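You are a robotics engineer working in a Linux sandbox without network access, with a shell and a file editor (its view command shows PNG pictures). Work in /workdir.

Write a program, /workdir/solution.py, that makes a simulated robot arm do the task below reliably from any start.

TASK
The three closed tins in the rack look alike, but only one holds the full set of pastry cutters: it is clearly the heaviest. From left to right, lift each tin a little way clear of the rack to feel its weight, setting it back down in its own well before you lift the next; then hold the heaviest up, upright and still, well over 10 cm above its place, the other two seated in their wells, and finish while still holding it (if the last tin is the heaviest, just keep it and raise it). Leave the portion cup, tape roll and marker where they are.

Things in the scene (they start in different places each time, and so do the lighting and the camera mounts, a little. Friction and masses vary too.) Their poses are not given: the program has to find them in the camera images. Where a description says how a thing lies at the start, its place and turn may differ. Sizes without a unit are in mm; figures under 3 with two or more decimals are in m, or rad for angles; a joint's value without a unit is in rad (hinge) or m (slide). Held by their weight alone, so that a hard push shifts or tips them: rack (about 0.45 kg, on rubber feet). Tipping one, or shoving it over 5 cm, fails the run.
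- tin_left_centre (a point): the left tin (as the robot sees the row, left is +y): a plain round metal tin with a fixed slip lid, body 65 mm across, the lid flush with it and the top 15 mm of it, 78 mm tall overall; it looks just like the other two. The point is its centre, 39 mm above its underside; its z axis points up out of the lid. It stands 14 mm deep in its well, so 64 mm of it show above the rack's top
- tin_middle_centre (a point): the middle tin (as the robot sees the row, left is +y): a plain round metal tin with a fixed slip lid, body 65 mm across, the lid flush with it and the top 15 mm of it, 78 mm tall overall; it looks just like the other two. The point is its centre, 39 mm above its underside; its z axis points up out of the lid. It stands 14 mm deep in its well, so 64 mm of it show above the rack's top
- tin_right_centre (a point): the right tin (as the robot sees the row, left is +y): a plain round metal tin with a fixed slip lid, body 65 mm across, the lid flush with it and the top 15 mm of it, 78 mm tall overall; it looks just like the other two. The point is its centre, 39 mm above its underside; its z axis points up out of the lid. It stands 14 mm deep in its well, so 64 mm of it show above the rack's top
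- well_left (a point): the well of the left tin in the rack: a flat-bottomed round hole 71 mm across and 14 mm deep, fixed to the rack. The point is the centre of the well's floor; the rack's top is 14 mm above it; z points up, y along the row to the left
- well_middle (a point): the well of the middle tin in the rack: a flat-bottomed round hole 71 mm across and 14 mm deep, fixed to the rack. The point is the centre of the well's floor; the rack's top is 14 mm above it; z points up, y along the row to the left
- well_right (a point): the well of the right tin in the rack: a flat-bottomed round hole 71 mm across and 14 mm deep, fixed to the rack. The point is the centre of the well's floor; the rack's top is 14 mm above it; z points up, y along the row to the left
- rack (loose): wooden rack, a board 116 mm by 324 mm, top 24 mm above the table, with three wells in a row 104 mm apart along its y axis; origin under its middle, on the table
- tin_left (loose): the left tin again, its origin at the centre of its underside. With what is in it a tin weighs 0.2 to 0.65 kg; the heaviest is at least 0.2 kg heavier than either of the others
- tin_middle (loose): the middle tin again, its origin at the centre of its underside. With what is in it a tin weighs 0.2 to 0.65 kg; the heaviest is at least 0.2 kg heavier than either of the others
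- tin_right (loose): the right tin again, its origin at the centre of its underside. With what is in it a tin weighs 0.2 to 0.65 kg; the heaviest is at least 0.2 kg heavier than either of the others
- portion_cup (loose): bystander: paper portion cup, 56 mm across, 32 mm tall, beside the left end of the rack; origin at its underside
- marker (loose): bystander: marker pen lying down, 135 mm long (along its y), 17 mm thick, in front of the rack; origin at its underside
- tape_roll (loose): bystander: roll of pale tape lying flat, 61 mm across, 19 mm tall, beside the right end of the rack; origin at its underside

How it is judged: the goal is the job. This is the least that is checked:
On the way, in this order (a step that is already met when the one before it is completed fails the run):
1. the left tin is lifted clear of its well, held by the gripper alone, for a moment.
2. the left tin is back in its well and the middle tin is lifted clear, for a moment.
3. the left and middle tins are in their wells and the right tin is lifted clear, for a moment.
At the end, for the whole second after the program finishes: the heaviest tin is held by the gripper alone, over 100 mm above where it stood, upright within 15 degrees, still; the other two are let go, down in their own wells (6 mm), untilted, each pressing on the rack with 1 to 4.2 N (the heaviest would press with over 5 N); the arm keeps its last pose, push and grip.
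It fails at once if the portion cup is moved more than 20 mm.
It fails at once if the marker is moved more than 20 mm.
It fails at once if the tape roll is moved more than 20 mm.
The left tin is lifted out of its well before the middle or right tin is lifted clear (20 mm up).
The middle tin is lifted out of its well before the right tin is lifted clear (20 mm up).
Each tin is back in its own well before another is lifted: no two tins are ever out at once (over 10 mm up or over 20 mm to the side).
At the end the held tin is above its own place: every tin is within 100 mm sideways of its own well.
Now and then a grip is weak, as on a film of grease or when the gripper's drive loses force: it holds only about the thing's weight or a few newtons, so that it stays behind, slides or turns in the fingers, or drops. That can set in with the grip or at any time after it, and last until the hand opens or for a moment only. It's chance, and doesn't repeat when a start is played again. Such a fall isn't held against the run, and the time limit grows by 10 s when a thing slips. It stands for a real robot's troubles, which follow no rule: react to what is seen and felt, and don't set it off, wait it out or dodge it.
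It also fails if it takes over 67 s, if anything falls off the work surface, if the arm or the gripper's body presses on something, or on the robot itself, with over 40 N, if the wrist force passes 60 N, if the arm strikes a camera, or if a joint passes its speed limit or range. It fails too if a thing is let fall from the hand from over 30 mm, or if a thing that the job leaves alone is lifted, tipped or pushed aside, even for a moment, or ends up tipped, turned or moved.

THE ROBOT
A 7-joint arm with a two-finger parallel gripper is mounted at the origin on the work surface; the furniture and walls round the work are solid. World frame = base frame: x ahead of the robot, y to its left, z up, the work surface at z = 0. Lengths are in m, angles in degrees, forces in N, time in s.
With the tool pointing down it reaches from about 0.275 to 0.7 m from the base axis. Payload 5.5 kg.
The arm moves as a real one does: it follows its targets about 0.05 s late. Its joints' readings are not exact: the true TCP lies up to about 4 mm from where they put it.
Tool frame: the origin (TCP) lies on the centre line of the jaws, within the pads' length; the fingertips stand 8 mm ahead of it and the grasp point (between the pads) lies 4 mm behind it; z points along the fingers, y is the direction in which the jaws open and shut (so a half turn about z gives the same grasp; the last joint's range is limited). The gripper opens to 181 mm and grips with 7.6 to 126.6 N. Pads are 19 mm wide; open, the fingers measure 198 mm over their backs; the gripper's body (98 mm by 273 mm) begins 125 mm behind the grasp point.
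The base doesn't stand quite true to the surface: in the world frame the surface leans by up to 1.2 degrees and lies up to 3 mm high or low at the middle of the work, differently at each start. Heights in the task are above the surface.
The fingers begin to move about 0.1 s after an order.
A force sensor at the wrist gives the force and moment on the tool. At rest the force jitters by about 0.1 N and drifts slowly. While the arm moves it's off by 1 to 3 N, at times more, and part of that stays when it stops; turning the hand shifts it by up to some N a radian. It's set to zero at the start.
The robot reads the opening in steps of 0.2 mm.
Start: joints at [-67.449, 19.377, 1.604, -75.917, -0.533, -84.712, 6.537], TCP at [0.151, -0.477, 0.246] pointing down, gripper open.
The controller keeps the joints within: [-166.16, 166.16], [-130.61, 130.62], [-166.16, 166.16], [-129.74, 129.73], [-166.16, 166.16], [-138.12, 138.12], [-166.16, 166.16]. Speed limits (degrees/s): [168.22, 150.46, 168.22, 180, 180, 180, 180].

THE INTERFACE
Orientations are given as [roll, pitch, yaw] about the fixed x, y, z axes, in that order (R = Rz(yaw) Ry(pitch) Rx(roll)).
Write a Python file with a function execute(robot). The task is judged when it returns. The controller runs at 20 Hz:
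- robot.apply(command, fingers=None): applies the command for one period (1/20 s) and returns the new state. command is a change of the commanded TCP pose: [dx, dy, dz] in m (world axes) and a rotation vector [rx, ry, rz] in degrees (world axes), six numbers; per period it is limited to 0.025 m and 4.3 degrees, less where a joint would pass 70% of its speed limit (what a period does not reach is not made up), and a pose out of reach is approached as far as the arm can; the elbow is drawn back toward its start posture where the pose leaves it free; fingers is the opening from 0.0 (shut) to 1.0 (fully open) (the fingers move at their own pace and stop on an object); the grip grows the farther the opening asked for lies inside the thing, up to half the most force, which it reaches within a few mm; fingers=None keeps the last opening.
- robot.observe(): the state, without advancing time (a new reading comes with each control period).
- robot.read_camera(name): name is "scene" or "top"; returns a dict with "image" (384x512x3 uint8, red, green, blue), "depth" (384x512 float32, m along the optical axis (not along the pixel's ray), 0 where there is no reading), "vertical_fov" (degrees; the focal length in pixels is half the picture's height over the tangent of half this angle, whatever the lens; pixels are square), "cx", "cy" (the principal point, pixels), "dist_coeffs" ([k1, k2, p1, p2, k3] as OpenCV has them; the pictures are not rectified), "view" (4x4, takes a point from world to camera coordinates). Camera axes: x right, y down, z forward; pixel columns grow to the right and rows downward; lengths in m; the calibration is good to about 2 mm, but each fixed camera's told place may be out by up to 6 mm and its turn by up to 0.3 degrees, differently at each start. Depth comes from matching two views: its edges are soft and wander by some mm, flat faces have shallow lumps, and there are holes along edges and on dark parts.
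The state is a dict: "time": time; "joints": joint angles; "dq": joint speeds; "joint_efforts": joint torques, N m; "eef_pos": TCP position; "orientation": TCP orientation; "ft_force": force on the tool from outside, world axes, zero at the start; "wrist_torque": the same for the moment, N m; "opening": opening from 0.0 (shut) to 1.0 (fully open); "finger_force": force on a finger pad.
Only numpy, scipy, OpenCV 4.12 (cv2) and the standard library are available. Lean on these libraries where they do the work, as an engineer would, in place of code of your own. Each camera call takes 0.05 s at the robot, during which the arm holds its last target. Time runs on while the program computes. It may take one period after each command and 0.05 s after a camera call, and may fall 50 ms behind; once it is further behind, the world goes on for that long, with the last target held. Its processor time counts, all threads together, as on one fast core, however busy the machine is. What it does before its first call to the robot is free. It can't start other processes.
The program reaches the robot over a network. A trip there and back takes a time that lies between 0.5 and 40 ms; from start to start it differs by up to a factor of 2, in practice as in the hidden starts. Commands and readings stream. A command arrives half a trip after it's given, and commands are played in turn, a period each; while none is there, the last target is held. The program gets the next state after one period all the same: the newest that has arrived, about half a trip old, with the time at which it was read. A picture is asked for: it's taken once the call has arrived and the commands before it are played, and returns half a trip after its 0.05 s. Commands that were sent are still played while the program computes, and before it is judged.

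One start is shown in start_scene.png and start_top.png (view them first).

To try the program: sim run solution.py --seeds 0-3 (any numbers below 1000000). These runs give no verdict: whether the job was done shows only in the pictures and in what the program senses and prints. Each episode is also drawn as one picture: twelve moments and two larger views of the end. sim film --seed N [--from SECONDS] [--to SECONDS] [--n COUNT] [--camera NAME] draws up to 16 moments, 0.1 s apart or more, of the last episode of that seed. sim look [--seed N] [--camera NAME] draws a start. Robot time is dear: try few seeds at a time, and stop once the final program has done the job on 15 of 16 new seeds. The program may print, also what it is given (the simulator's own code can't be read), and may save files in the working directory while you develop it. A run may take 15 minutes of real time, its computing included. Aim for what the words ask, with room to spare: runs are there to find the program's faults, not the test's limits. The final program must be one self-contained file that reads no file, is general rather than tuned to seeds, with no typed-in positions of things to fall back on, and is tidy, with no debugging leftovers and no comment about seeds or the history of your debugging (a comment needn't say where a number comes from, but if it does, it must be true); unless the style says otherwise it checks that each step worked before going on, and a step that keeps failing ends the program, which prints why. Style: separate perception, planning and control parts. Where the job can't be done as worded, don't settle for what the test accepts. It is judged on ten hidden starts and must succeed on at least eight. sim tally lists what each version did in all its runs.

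View /workdir/start_scene.png

View /workdir/start_top.png

```bash
cd /workdir; ls -la; sim --help; sim run --help; sim film --help; sim look --help; nproc
```

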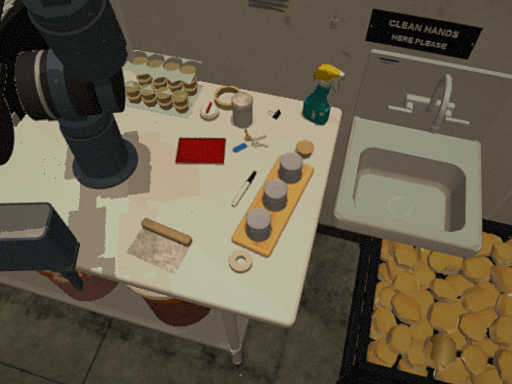

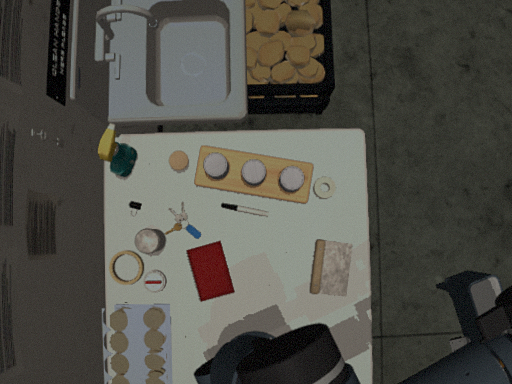

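```text
total 688
drwxr-xr-x  3 agent agent   4096 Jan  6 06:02 .
drwxr-xr-x 23 root  root    4096 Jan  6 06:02 ..
drwxr-xr-x  2 agent agent   4096 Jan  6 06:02 pics
-rw-r--r--  1 agent agent 345016 Jan  1  1970 start_scene.png
-rw-r--r--  1 agent agent 341759 Jan  1  1970 start_top.png
usage: sim [-h] {run,look,film,tally} ...

positional arguments:
  {run,look,film,tally}

options:
  -h, --help            show this help message and exit
usage: sim run [-h] [--seeds SEEDS] [--film] program

positional arguments:
  program

options:
  -h, --help     show this help message and exit
  --seeds SEEDS
  --film
usage: sim film [-h] [--seed SEED] [--from START] [--to STOP] [--n N]
                [--camera CAMERA]

options:
  -h, --help       show this help message and exit
  --seed SEED
  --from START
  --to STOP
  --n N
  --camera CAMERA
usage: sim look [-h] [--seed SEED] [--camera CAMERA]

options:
  -h, --help       show this help message and exit
  --seed SEED
  --camera CAMERA
4
```

```bash
cd /workdir; mkdir -p data; cat > cap.py <<'E'
import numpy as np, pickle, glob
def execute(robot):
    s=robot.observe(); print(s)
    d={'s':s}
    for n in ('top','scene'):
        d[n]=[robot.read_camera(n) for _ in range(3)]
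        c=d[n][0]; print(n,{k:v for k,v in c.items() if k not in('image','depth')})
    k=len(glob.glob('/workdir/data/cap*.pkl'))
    pickle.dump(d,open(f'/workdir/data/cap{k}.pkl','wb'))
E
sim run cap.py --seeds 0; ls data pics; which python python3; python3 -c "import cv2,scipy,matplotlib"
```

```text
seed 0: ran (1.84 s)
  peaks (forces smoothed over 0.04 s; joint_speed as a share of its limit): {'wrist_N': 0.03, 'joint_speed': 0.0}
  printed:
    {'time': 0.0, 'joints': array([-67.44963747,  19.40377226,   1.61150817, -75.94734491,
            -0.52725607, -84.71518394,   6.53986924]), 'dq': array([-0.04540422, -0.02019122, -0.03369403,  0.00966129,  0.02822806,
            0.06855711,  0.01452146]), 'joint_efforts': array([-3.81723748e-01, -5.46469387e+01, -3.39294029e+00,  2.57526409e+01,
           -2.42347717e+00,  1.65765891e-02,  3.41486384e-03]), 'eef_pos': array([ 0.15097351, -0.47635456,  0.24605939]), 'orientation': array([-1.79996430e+02,  5.97614718e-02, -7.24203739e+01]), 'ft_force': array([0., 0., 0.]), 'wrist_torque': array([-0.00229625, -0.0014853 , -0.00345393]), 'finger_force': 0.0, 'opening': 0.9997013934970139}
    top {'vertical_fov': 42.86922283258701, 'cx': 260.3645293335135, 'cy': 193.71721331888926, 'dist_coeffs': array([-0.15087575,  0.        ,  0.        ,  0.        ,  0.        ]), 'view': array([[ 0.00267907, -0.99995142, -0.00948552, -0.02258621],
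           [-0.99740149, -0.00198909, -0.07201607,  0.49797128],
           [ 0.07199371,  0.00965381, -0.99735837,  1.34357418],
           [ 0.        ,  0.        ,  0.        ,  1.        ]])}
    scene {'vertical_fov': 47.970890590574584, 'cx': 255.83841559296306, 'cy': 193.05149445713502, 'dist_coeffs': array([-0.05255742,  0.        ,  0.        ,  0.        ,  0.        ]), 'view': array([[ 0.95041479,  0.31069798, -0.01336002, -0.42575962],
           [ 0.25247266, -0.79596328, -0.5501818 , -0.11981687],
           [-0.18157446,  0.51952788, -0.83493802,  1.3512065 ],
           [ 0.        ,  0.        ,  0.        ,  1.        ]])}
1 run
data:
cap0.pkl

pics:
/bin/python
/bin/python3
Traceback (most recent call last):
  File "<string>", line 1, in <module>
    import cv2,scipy,matplotlib
ModuleNotFoundError: No module named 'matplotlib'
```

```bash
cd /workdir; sim run cap.py --seeds 1-7 | grep -E "seed|view|fov"; ls data pics
cat > viz.py <<'E'
import numpy as np,cv2,pickle
def cloud(c,depth):
    h,w=depth.shape;f=h/2/np.tan(np.radians(c['vertical_fov'])/2)
    K=np.array([[f,0,c['cx']],[0,f,c['cy']],[0,0,1]])
    u,v=np.meshgrid(np.arange(w),np.arange(h))
    r=cv2.undistortPoints(np.stack([u,v],-1).reshape(-1,1,2).astype(np.float64),K,np.asarray(c['dist_coeffs'])).reshape(h,w,2)
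    P=np.dstack([r*depth[...,None],depth]);T=np.linalg.inv(c['view'])
    return P@T[:3,:3].T+T[:3,3]
if __name__=='__main__':
  for n in('top','scene'):
    ims=[pickle.load(open(f'data/cap{k}.pkl','rb'))[n][0]['image'][...,::-1] for k in range(8)]
    cv2.imwrite(f'all_{n}.png',np.vstack([np.hstack(ims[:4]),np.hstack(ims[4:])]))
  d=pickle.load(open('data/cap0.pkl','rb'));rows=[]
  for n,(x,y) in(('top',(160,110)),('scene',(190,130))):
    c=d[n][0];P=cloud(c,c['depth'])
    z=cv2.applyColorMap(np.clip((P[...,2]+.01)/.12*255,0,255).astype(np.uint8),cv2.COLORMAP_TURBO);z[c['depth']==0]=0
    rows.append(np.hstack([cv2.resize(a[y:y+140,x:x+190],None,fx=4,fy=4,interpolation=cv2.INTER_NEAREST) for a in(c['image'][...,::-1],z)]))
    m=(c['depth']>0)&(d[n][1]['depth']>0);print(np.median(abs(c['depth']-d[n][1]['depth'])[m]))
  cv2.imwrite('z.png',np.vstack(rows))
E
python viz.py
```

View /workdir/all_top.png

View /workdir/all_scene.png

View /workdir/z.png

```text
seed 1: ran (1.77 s)
    top {'vertical_fov': 42.86922283258701, 'cx': 260.3645293335135, 'cy': 193.71721331888926, 'dist_coeffs': array([-0.15087575,  0.        ,  0.        ,  0.        ,  0.        ]), 'view': array([[-0.01919174, -0.99979064,  0.00709563, -0.03005587],
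    scene {'vertical_fov': 47.970890590574584, 'cx': 255.83841559296306, 'cy': 193.05149445713502, 'dist_coeffs': array([-0.05255742,  0.        ,  0.        ,  0.        ,  0.        ]), 'view': array([[ 0.95505955,  0.29601351, -0.01540345, -0.47764038],
seed 2: ran (1.84 s)
    top {'vertical_fov': 42.86922283258701, 'cx': 260.3645293335135, 'cy': 193.71721331888926, 'dist_coeffs': array([-0.15087575,  0.        ,  0.        ,  0.        ,  0.        ]), 'view': array([[-0.02936276, -0.99939097, -0.01885506, -0.01931197],
    scene {'vertical_fov': 47.970890590574584, 'cx': 255.83841559296306, 'cy': 193.05149445713502, 'dist_coeffs': array([-0.05255742,  0.        ,  0.        ,  0.        ,  0.        ]), 'view': array([[ 0.94662923,  0.32203473,  0.01366532, -0.43488538],
seed 3: ran (1.84 s)
    top {'vertical_fov': 42.86922283258701, 'cx': 260.3645293335135, 'cy': 193.71721331888926, 'dist_coeffs': array([-0.15087575,  0.        ,  0.        ,  0.        ,  0.        ]), 'view': array([[-0.01238879, -0.9998811 , -0.00918218, -0.02852444],
    scene {'vertical_fov': 47.970890590574584, 'cx': 255.83841559296306, 'cy': 193.05149445713502, 'dist_coeffs': array([-0.05255742,  0.        ,  0.        ,  0.        ,  0.        ]), 'view': array([[ 0.94058901,  0.3378347 ,  0.03405922, -0.44161107],
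seed 4: ran (1.83 s)
    top {'vertical_fov': 42.86922283258701, 'cx': 260.3645293335135, 'cy': 193.71721331888926, 'dist_coeffs': array([-0.15087575,  0.        ,  0.        ,  0.        ,  0.        ]), 'view': array([[-0.0328104 , -0.99941048,  0.01010828, -0.02703424],
    scene {'vertical_fov': 47.970890590574584, 'cx': 255.83841559296306, 'cy': 193.05149445713502, 'dist_coeffs': array([-0.05255742,  0.        ,  0.        ,  0.        ,  0.        ]), 'view': array([[ 0.94543301,  0.32559968, -0.01188586, -0.44845198],
seed 5: ran (1.84 s)
    top {'vertical_fov': 42.86922283258701, 'cx': 260.3645293335135, 'cy': 193.71721331888926, 'dist_coeffs': array([-0.15087575,  0.        ,  0.        ,  0.        ,  0.        ]), 'view': array([[-0.01986337, -0.99969288, -0.01481888, -0.02736469],
    scene {'vertical_fov': 47.970890590574584, 'cx': 255.83841559296306, 'cy': 193.05149445713502, 'dist_coeffs': array([-0.05255742,  0.        ,  0.        ,  0.        ,  0.        ]), 'view': array([[ 0.9603911 ,  0.27861008, -0.00503496, -0.4752949 ],
seed 6: ran (1.78 s)
    top {'vertical_fov': 42.86922283258701, 'cx': 260.3645293335135, 'cy': 193.71721331888926, 'dist_coeffs': array([-0.15087575,  0.        ,  0.        ,  0.        ,  0.        ]), 'view': array([[ 0.02380358, -0.99969389, -0.00674703, -0.05528535],
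    scene {'vertical_fov': 47.970890590574584, 'cx': 255.83841559296306, 'cy': 193.05149445713502, 'dist_coeffs': array([-0.05255742,  0.        ,  0.        ,  0.        ,  0.        ]), 'view': array([[ 0.95102994,  0.30830362, -0.02215689, -0.46017446],
seed 7: ran (1.8 s)
    top {'vertical_fov': 42.86922283258701, 'cx': 260.3645293335135, 'cy': 193.71721331888926, 'dist_coeffs': array([-0.15087575,  0.        ,  0.        ,  0.        ,  0.        ]), 'view': array([[-0.01596108, -0.99982087,  0.01017226, -0.05088842],
    scene {'vertical_fov': 47.970890590574584, 'cx': 255.83841559296306, 'cy': 193.05149445713502, 'dist_coeffs': array([-0.05255742,  0.        ,  0.        ,  0.        ,  0.        ]), 'view': array([[ 0.96362339,  0.2672184 ,  0.00492874, -0.46001487],
data:
cap0.pkl
cap1.pkl
cap2.pkl
cap3.pkl
cap4.pkl
cap5.pkl
cap6.pkl
cap7.pkl

pics:
0.003737241
0.00312984
```

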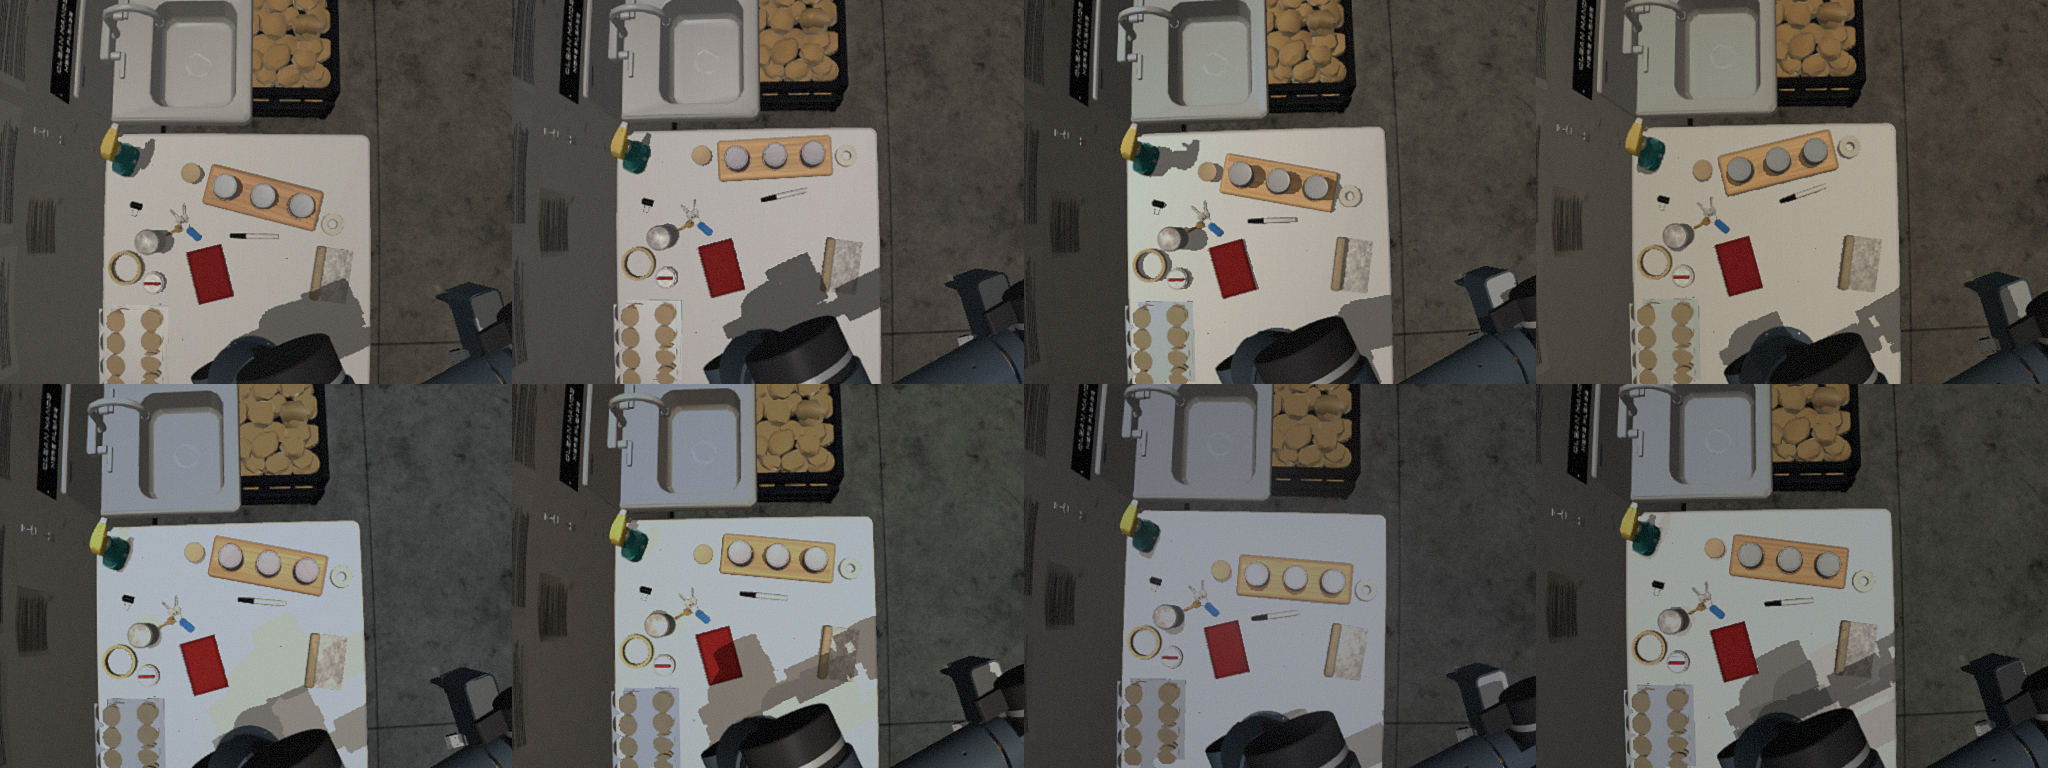

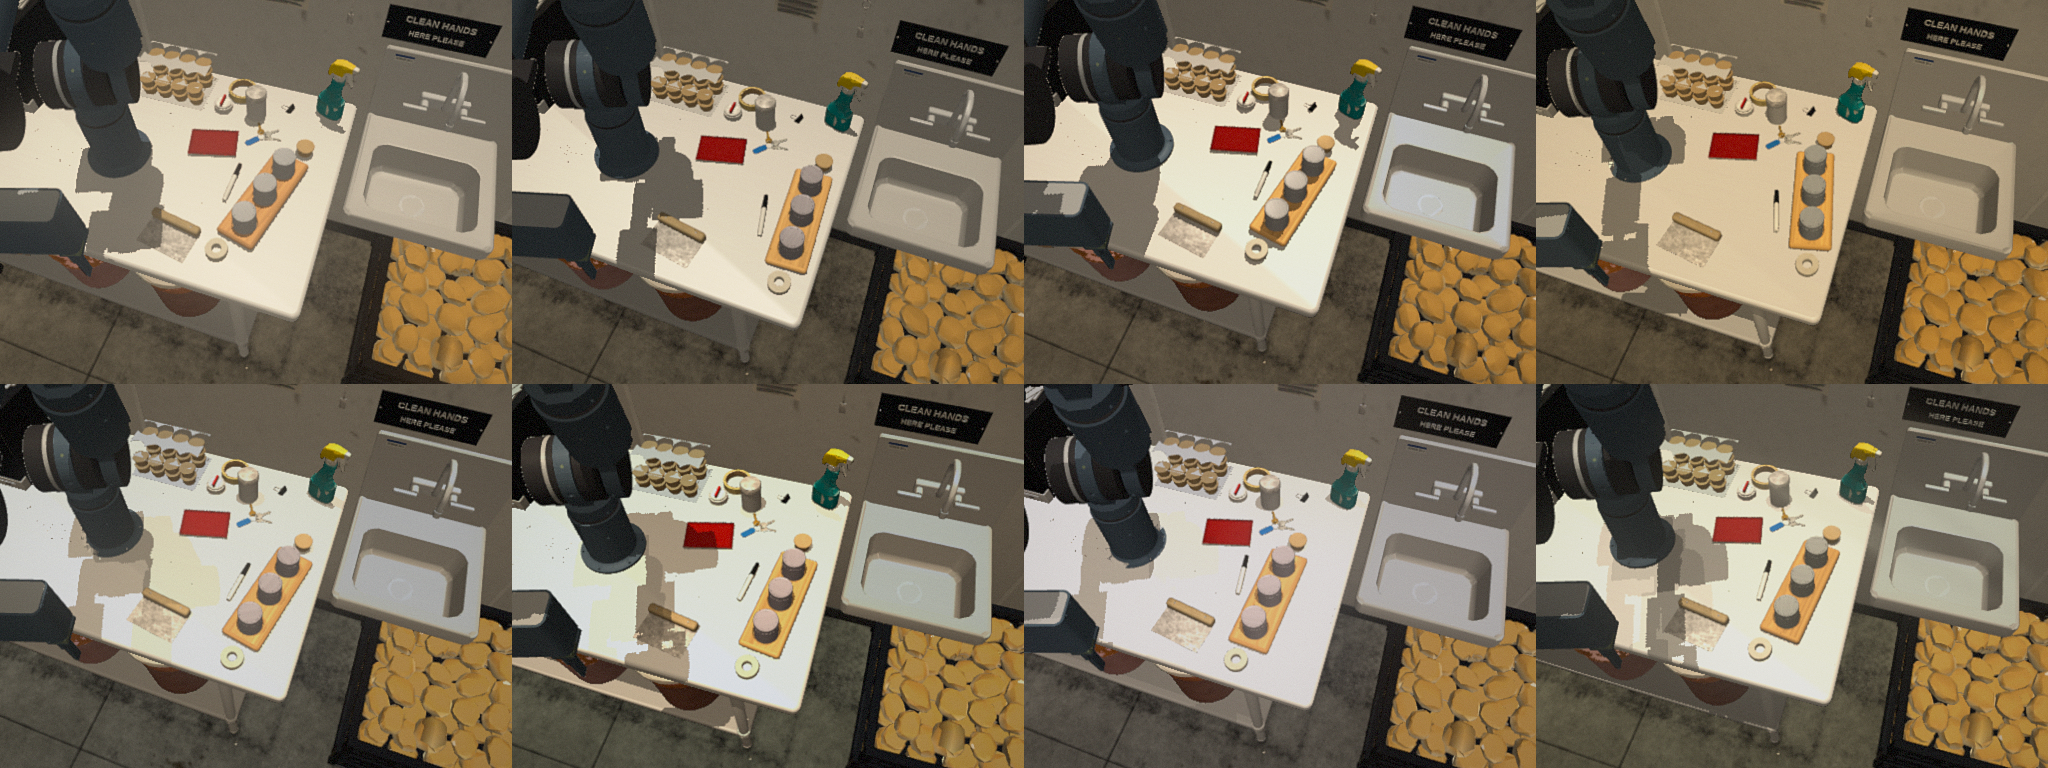

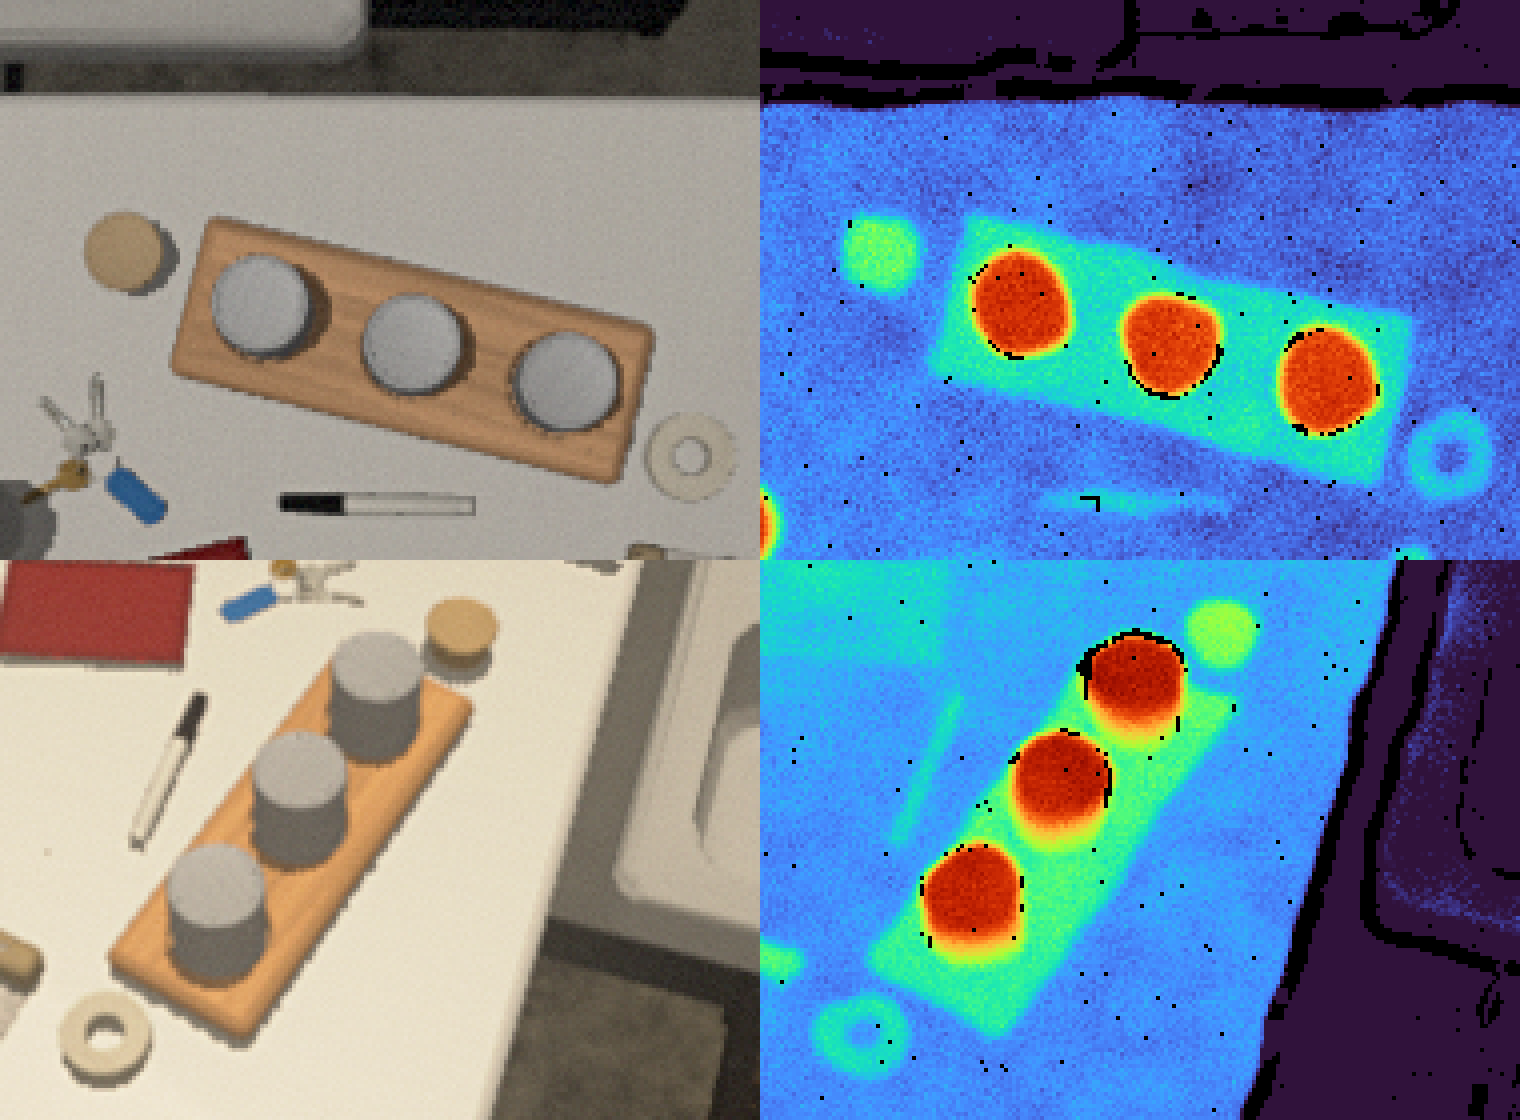

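```bash
cd /workdir; cat > p1.py <<'E'
import numpy as np,cv2,pickle,itertools
from viz import cloud
np.set_printoptions(precision=1,suppress=True,linewidth=200)
for k in range(8):
  d=pickle.load(open(f'data/cap{k}.pkl','rb'));res={}
  for n in('top','scene'):
    D=np.array([c['depth'] for c in d[n]]);cnt=(D>0).sum(0);dep=D.sum(0)/np.maximum(cnt,1)
    P=cloud(d[n][0],dep);ok=cnt>0
    r=np.hypot(P[...,0],P[...,1]);reg=ok&(r>.25)&(r<.75)&(P[...,0]>.2)
    Q=P[reg&(abs(P[...,2])<.03)];A=np.c_[Q[:,:2]-[.55,0],np.ones(len(Q))];w=np.ones(len(Q),bool)
    for t in(.012,.008,.005,.004,.004):
        co=np.linalg.lstsq(A[w],Q[w,2],rcond=None)[0];w=abs(A@co-Q[:,2])<t
    H=P[...,2]-((P[...,0]-.55)*co[0]+P[...,1]*co[1]+co[2])
    m=(reg&(H>.08)&(H<.1)).astype(np.uint8)
    N,L=cv2.connectedComponents(m);C=[]
    for i in range(1,N):
        q=P[L==i]
        if len(q)>150:C.append([*q.mean(0),np.median(H[L==i]),len(q)/1000])
    C=np.array(sorted([c for c in C if c[0]>.42 and abs(c[1])<.25],key=lambda c:-c[1]));res[n]=C
    print(k,n,np.degrees(co[:2]),round(co[2]*1000,1),(C*1000).ravel(),np.linalg.norm(np.diff(C[:,:2],axis=0),axis=1)*1000)
  print('   diff',((res['scene']-res['top'])[:,:3]*1000).ravel(), np.linalg.inv(d['scene'][0]['view'])[:3,3]*1000)
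E
python p1.py
```

```text
0 top [-0.2  0.6] 6.6 [ 514.4   71.5   94.6   87.4  378.   487.8  -27.5   91.5   85.2  355.   464.1 -130.4   92.1   87.   374. ] [102.5 105.6]
0 scene [-0.3  0.8] 13.8 [ 510.3   63.   100.9   86.2  290.   486.1  -32.9   99.5   86.1  318.   459.  -136.7   98.3   86.2  364. ] [ 98.9 107.3]
   diff [-4.1 -8.4  6.3 -1.8 -5.4  8.  -5.1 -6.2  6.1] [ 680.2 -665.1 1056.6]
1 top [0.9 0.1] 2.4 [ 572.5   59.3   89.7   87.1  399.   577.6  -42.5   89.4   86.8  368.   579.5 -144.    88.1   85.6  344. ] [102.  101.5]
1 scene [1.2 0.1] -5.0 [ 573.8   59.1   80.1   84.7  268.   579.8  -43.7   82.2   87.1  368.   582.3 -146.5   81.2   86.   422. ] [103.  102.8]
   diff [ 1.4 -0.1 -9.6  2.2 -1.1 -7.2  2.8 -2.4 -6.9] [ 663.5 -648.1 1071.6]
2 top [0.2 0.9] 4.8 [ 534.8   81.5   92.1   86.3  341.   514.8  -17.8   90.8   86.6  328.   492.4 -119.9   89.5   87.   328. ] [101.3 104.5]
2 scene [0.2 1. ] -3.5 [ 528.    84.8   84.5   87.   288.   508.1  -18.3   83.    87.5  313.   487.  -118.9   79.4   85.4  341. ] [105.  102.8]
   diff [ -6.8   3.3  -7.6  -6.7  -0.5  -7.8  -5.3   1.  -10.1] [ 671.5 -668.4 1060.9]
3 top [-1.1  0.1] -4.4 [533.1 111.6  83.5  87.5 415.  555.5   8.2  81.6  86.  338.  576.  -88.   81.3  86.5 372. ] [105.8  98.4]
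3 scene [-0.9  0.1] -6.2 [537.9 101.8  80.2  86.5 291.  563.2  -0.   79.2  86.  349.  584.8 -99.4  79.6  86.8 418. ] [104.9 101.7]
   diff [  4.8  -9.8  -3.3   7.7  -8.2  -2.3   8.9 -11.3  -1.7] [ 713.6 -633.7 1060.4]
4 top [-0.9 -0.2] 1.4 [ 560.3   36.9   87.3   86.5  368.   537.   -64.6   86.6   84.8  322.   516.3 -165.2   88.7   86.5  396. ] [104.2 102.7]
4 scene [-0.9 -0.3] 6.1 [ 559.9   27.1   90.2   84.5  290.   537.7  -74.    93.6   87.4  350.   515.2 -175.6   93.    85.5  397. ] [103.5 104.1]
   diff [ -0.5  -9.8   2.9   0.8  -9.4   7.   -1.1 -10.4   4.2] [ 704.  -627.3 1087.8]
5 top [-0.2  1. ] -9.3 [ 555.8   49.    78.7   87.6  374.   544.   -54.5   77.2   87.8  367.   532.2 -154.1   74.6   86.5  349. ] [104.2 100.3]
5 scene [-0.2  0.8] -1.4 [ 554.8   42.2   84.9   85.9  309.   547.2  -61.1   82.9   85.3  347.   535.4 -161.7   82.4   86.4  415. ] [103.6 101.2]
   diff [-1.  -6.9  6.1  3.2 -6.7  5.6  3.2 -7.6  7.7] [ 687.2 -643.8 1050.9]
6 top [-0.9  0. ] 7.1 [ 481.2   30.8   94.5   86.7  382.   474.4  -74.8   95.1   86.9  328.   470.5 -176.8   95.3   87.4  372. ] [105.8 102. ]
6 scene [-0.7  0.1] 3.5 [ 484.    28.2   89.9   85.8  295.   478.7  -76.5   89.6   85.4  323.   471.2 -178.3   90.3   86.5  379. ] [104.9 102. ]
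   diff [ 2.8 -2.6 -4.6  4.3 -1.7 -5.6  0.7 -1.5 -5. ] [ 713.1 -629.2 1083.4]
7 top [0.7 1. ] 1.6 [ 532.2   62.7   88.9   86.6  330.   520.2  -39.5   86.3   85.8  349.   504.8 -143.8   85.8   87.7  375. ] [102.9 105.5]
7 scene [0.3 1. ] 0.1 [ 532.7   61.    87.8   87.3  293.   516.   -42.6   84.9   85.9  354.   500.  -143.5   83.4   86.2  413. ] [105.  102.2]
   diff [ 0.5 -1.7 -1.1 -4.2 -3.1 -1.4 -4.8  0.3 -2.4] [ 656.1 -663.7 1050.9]
```

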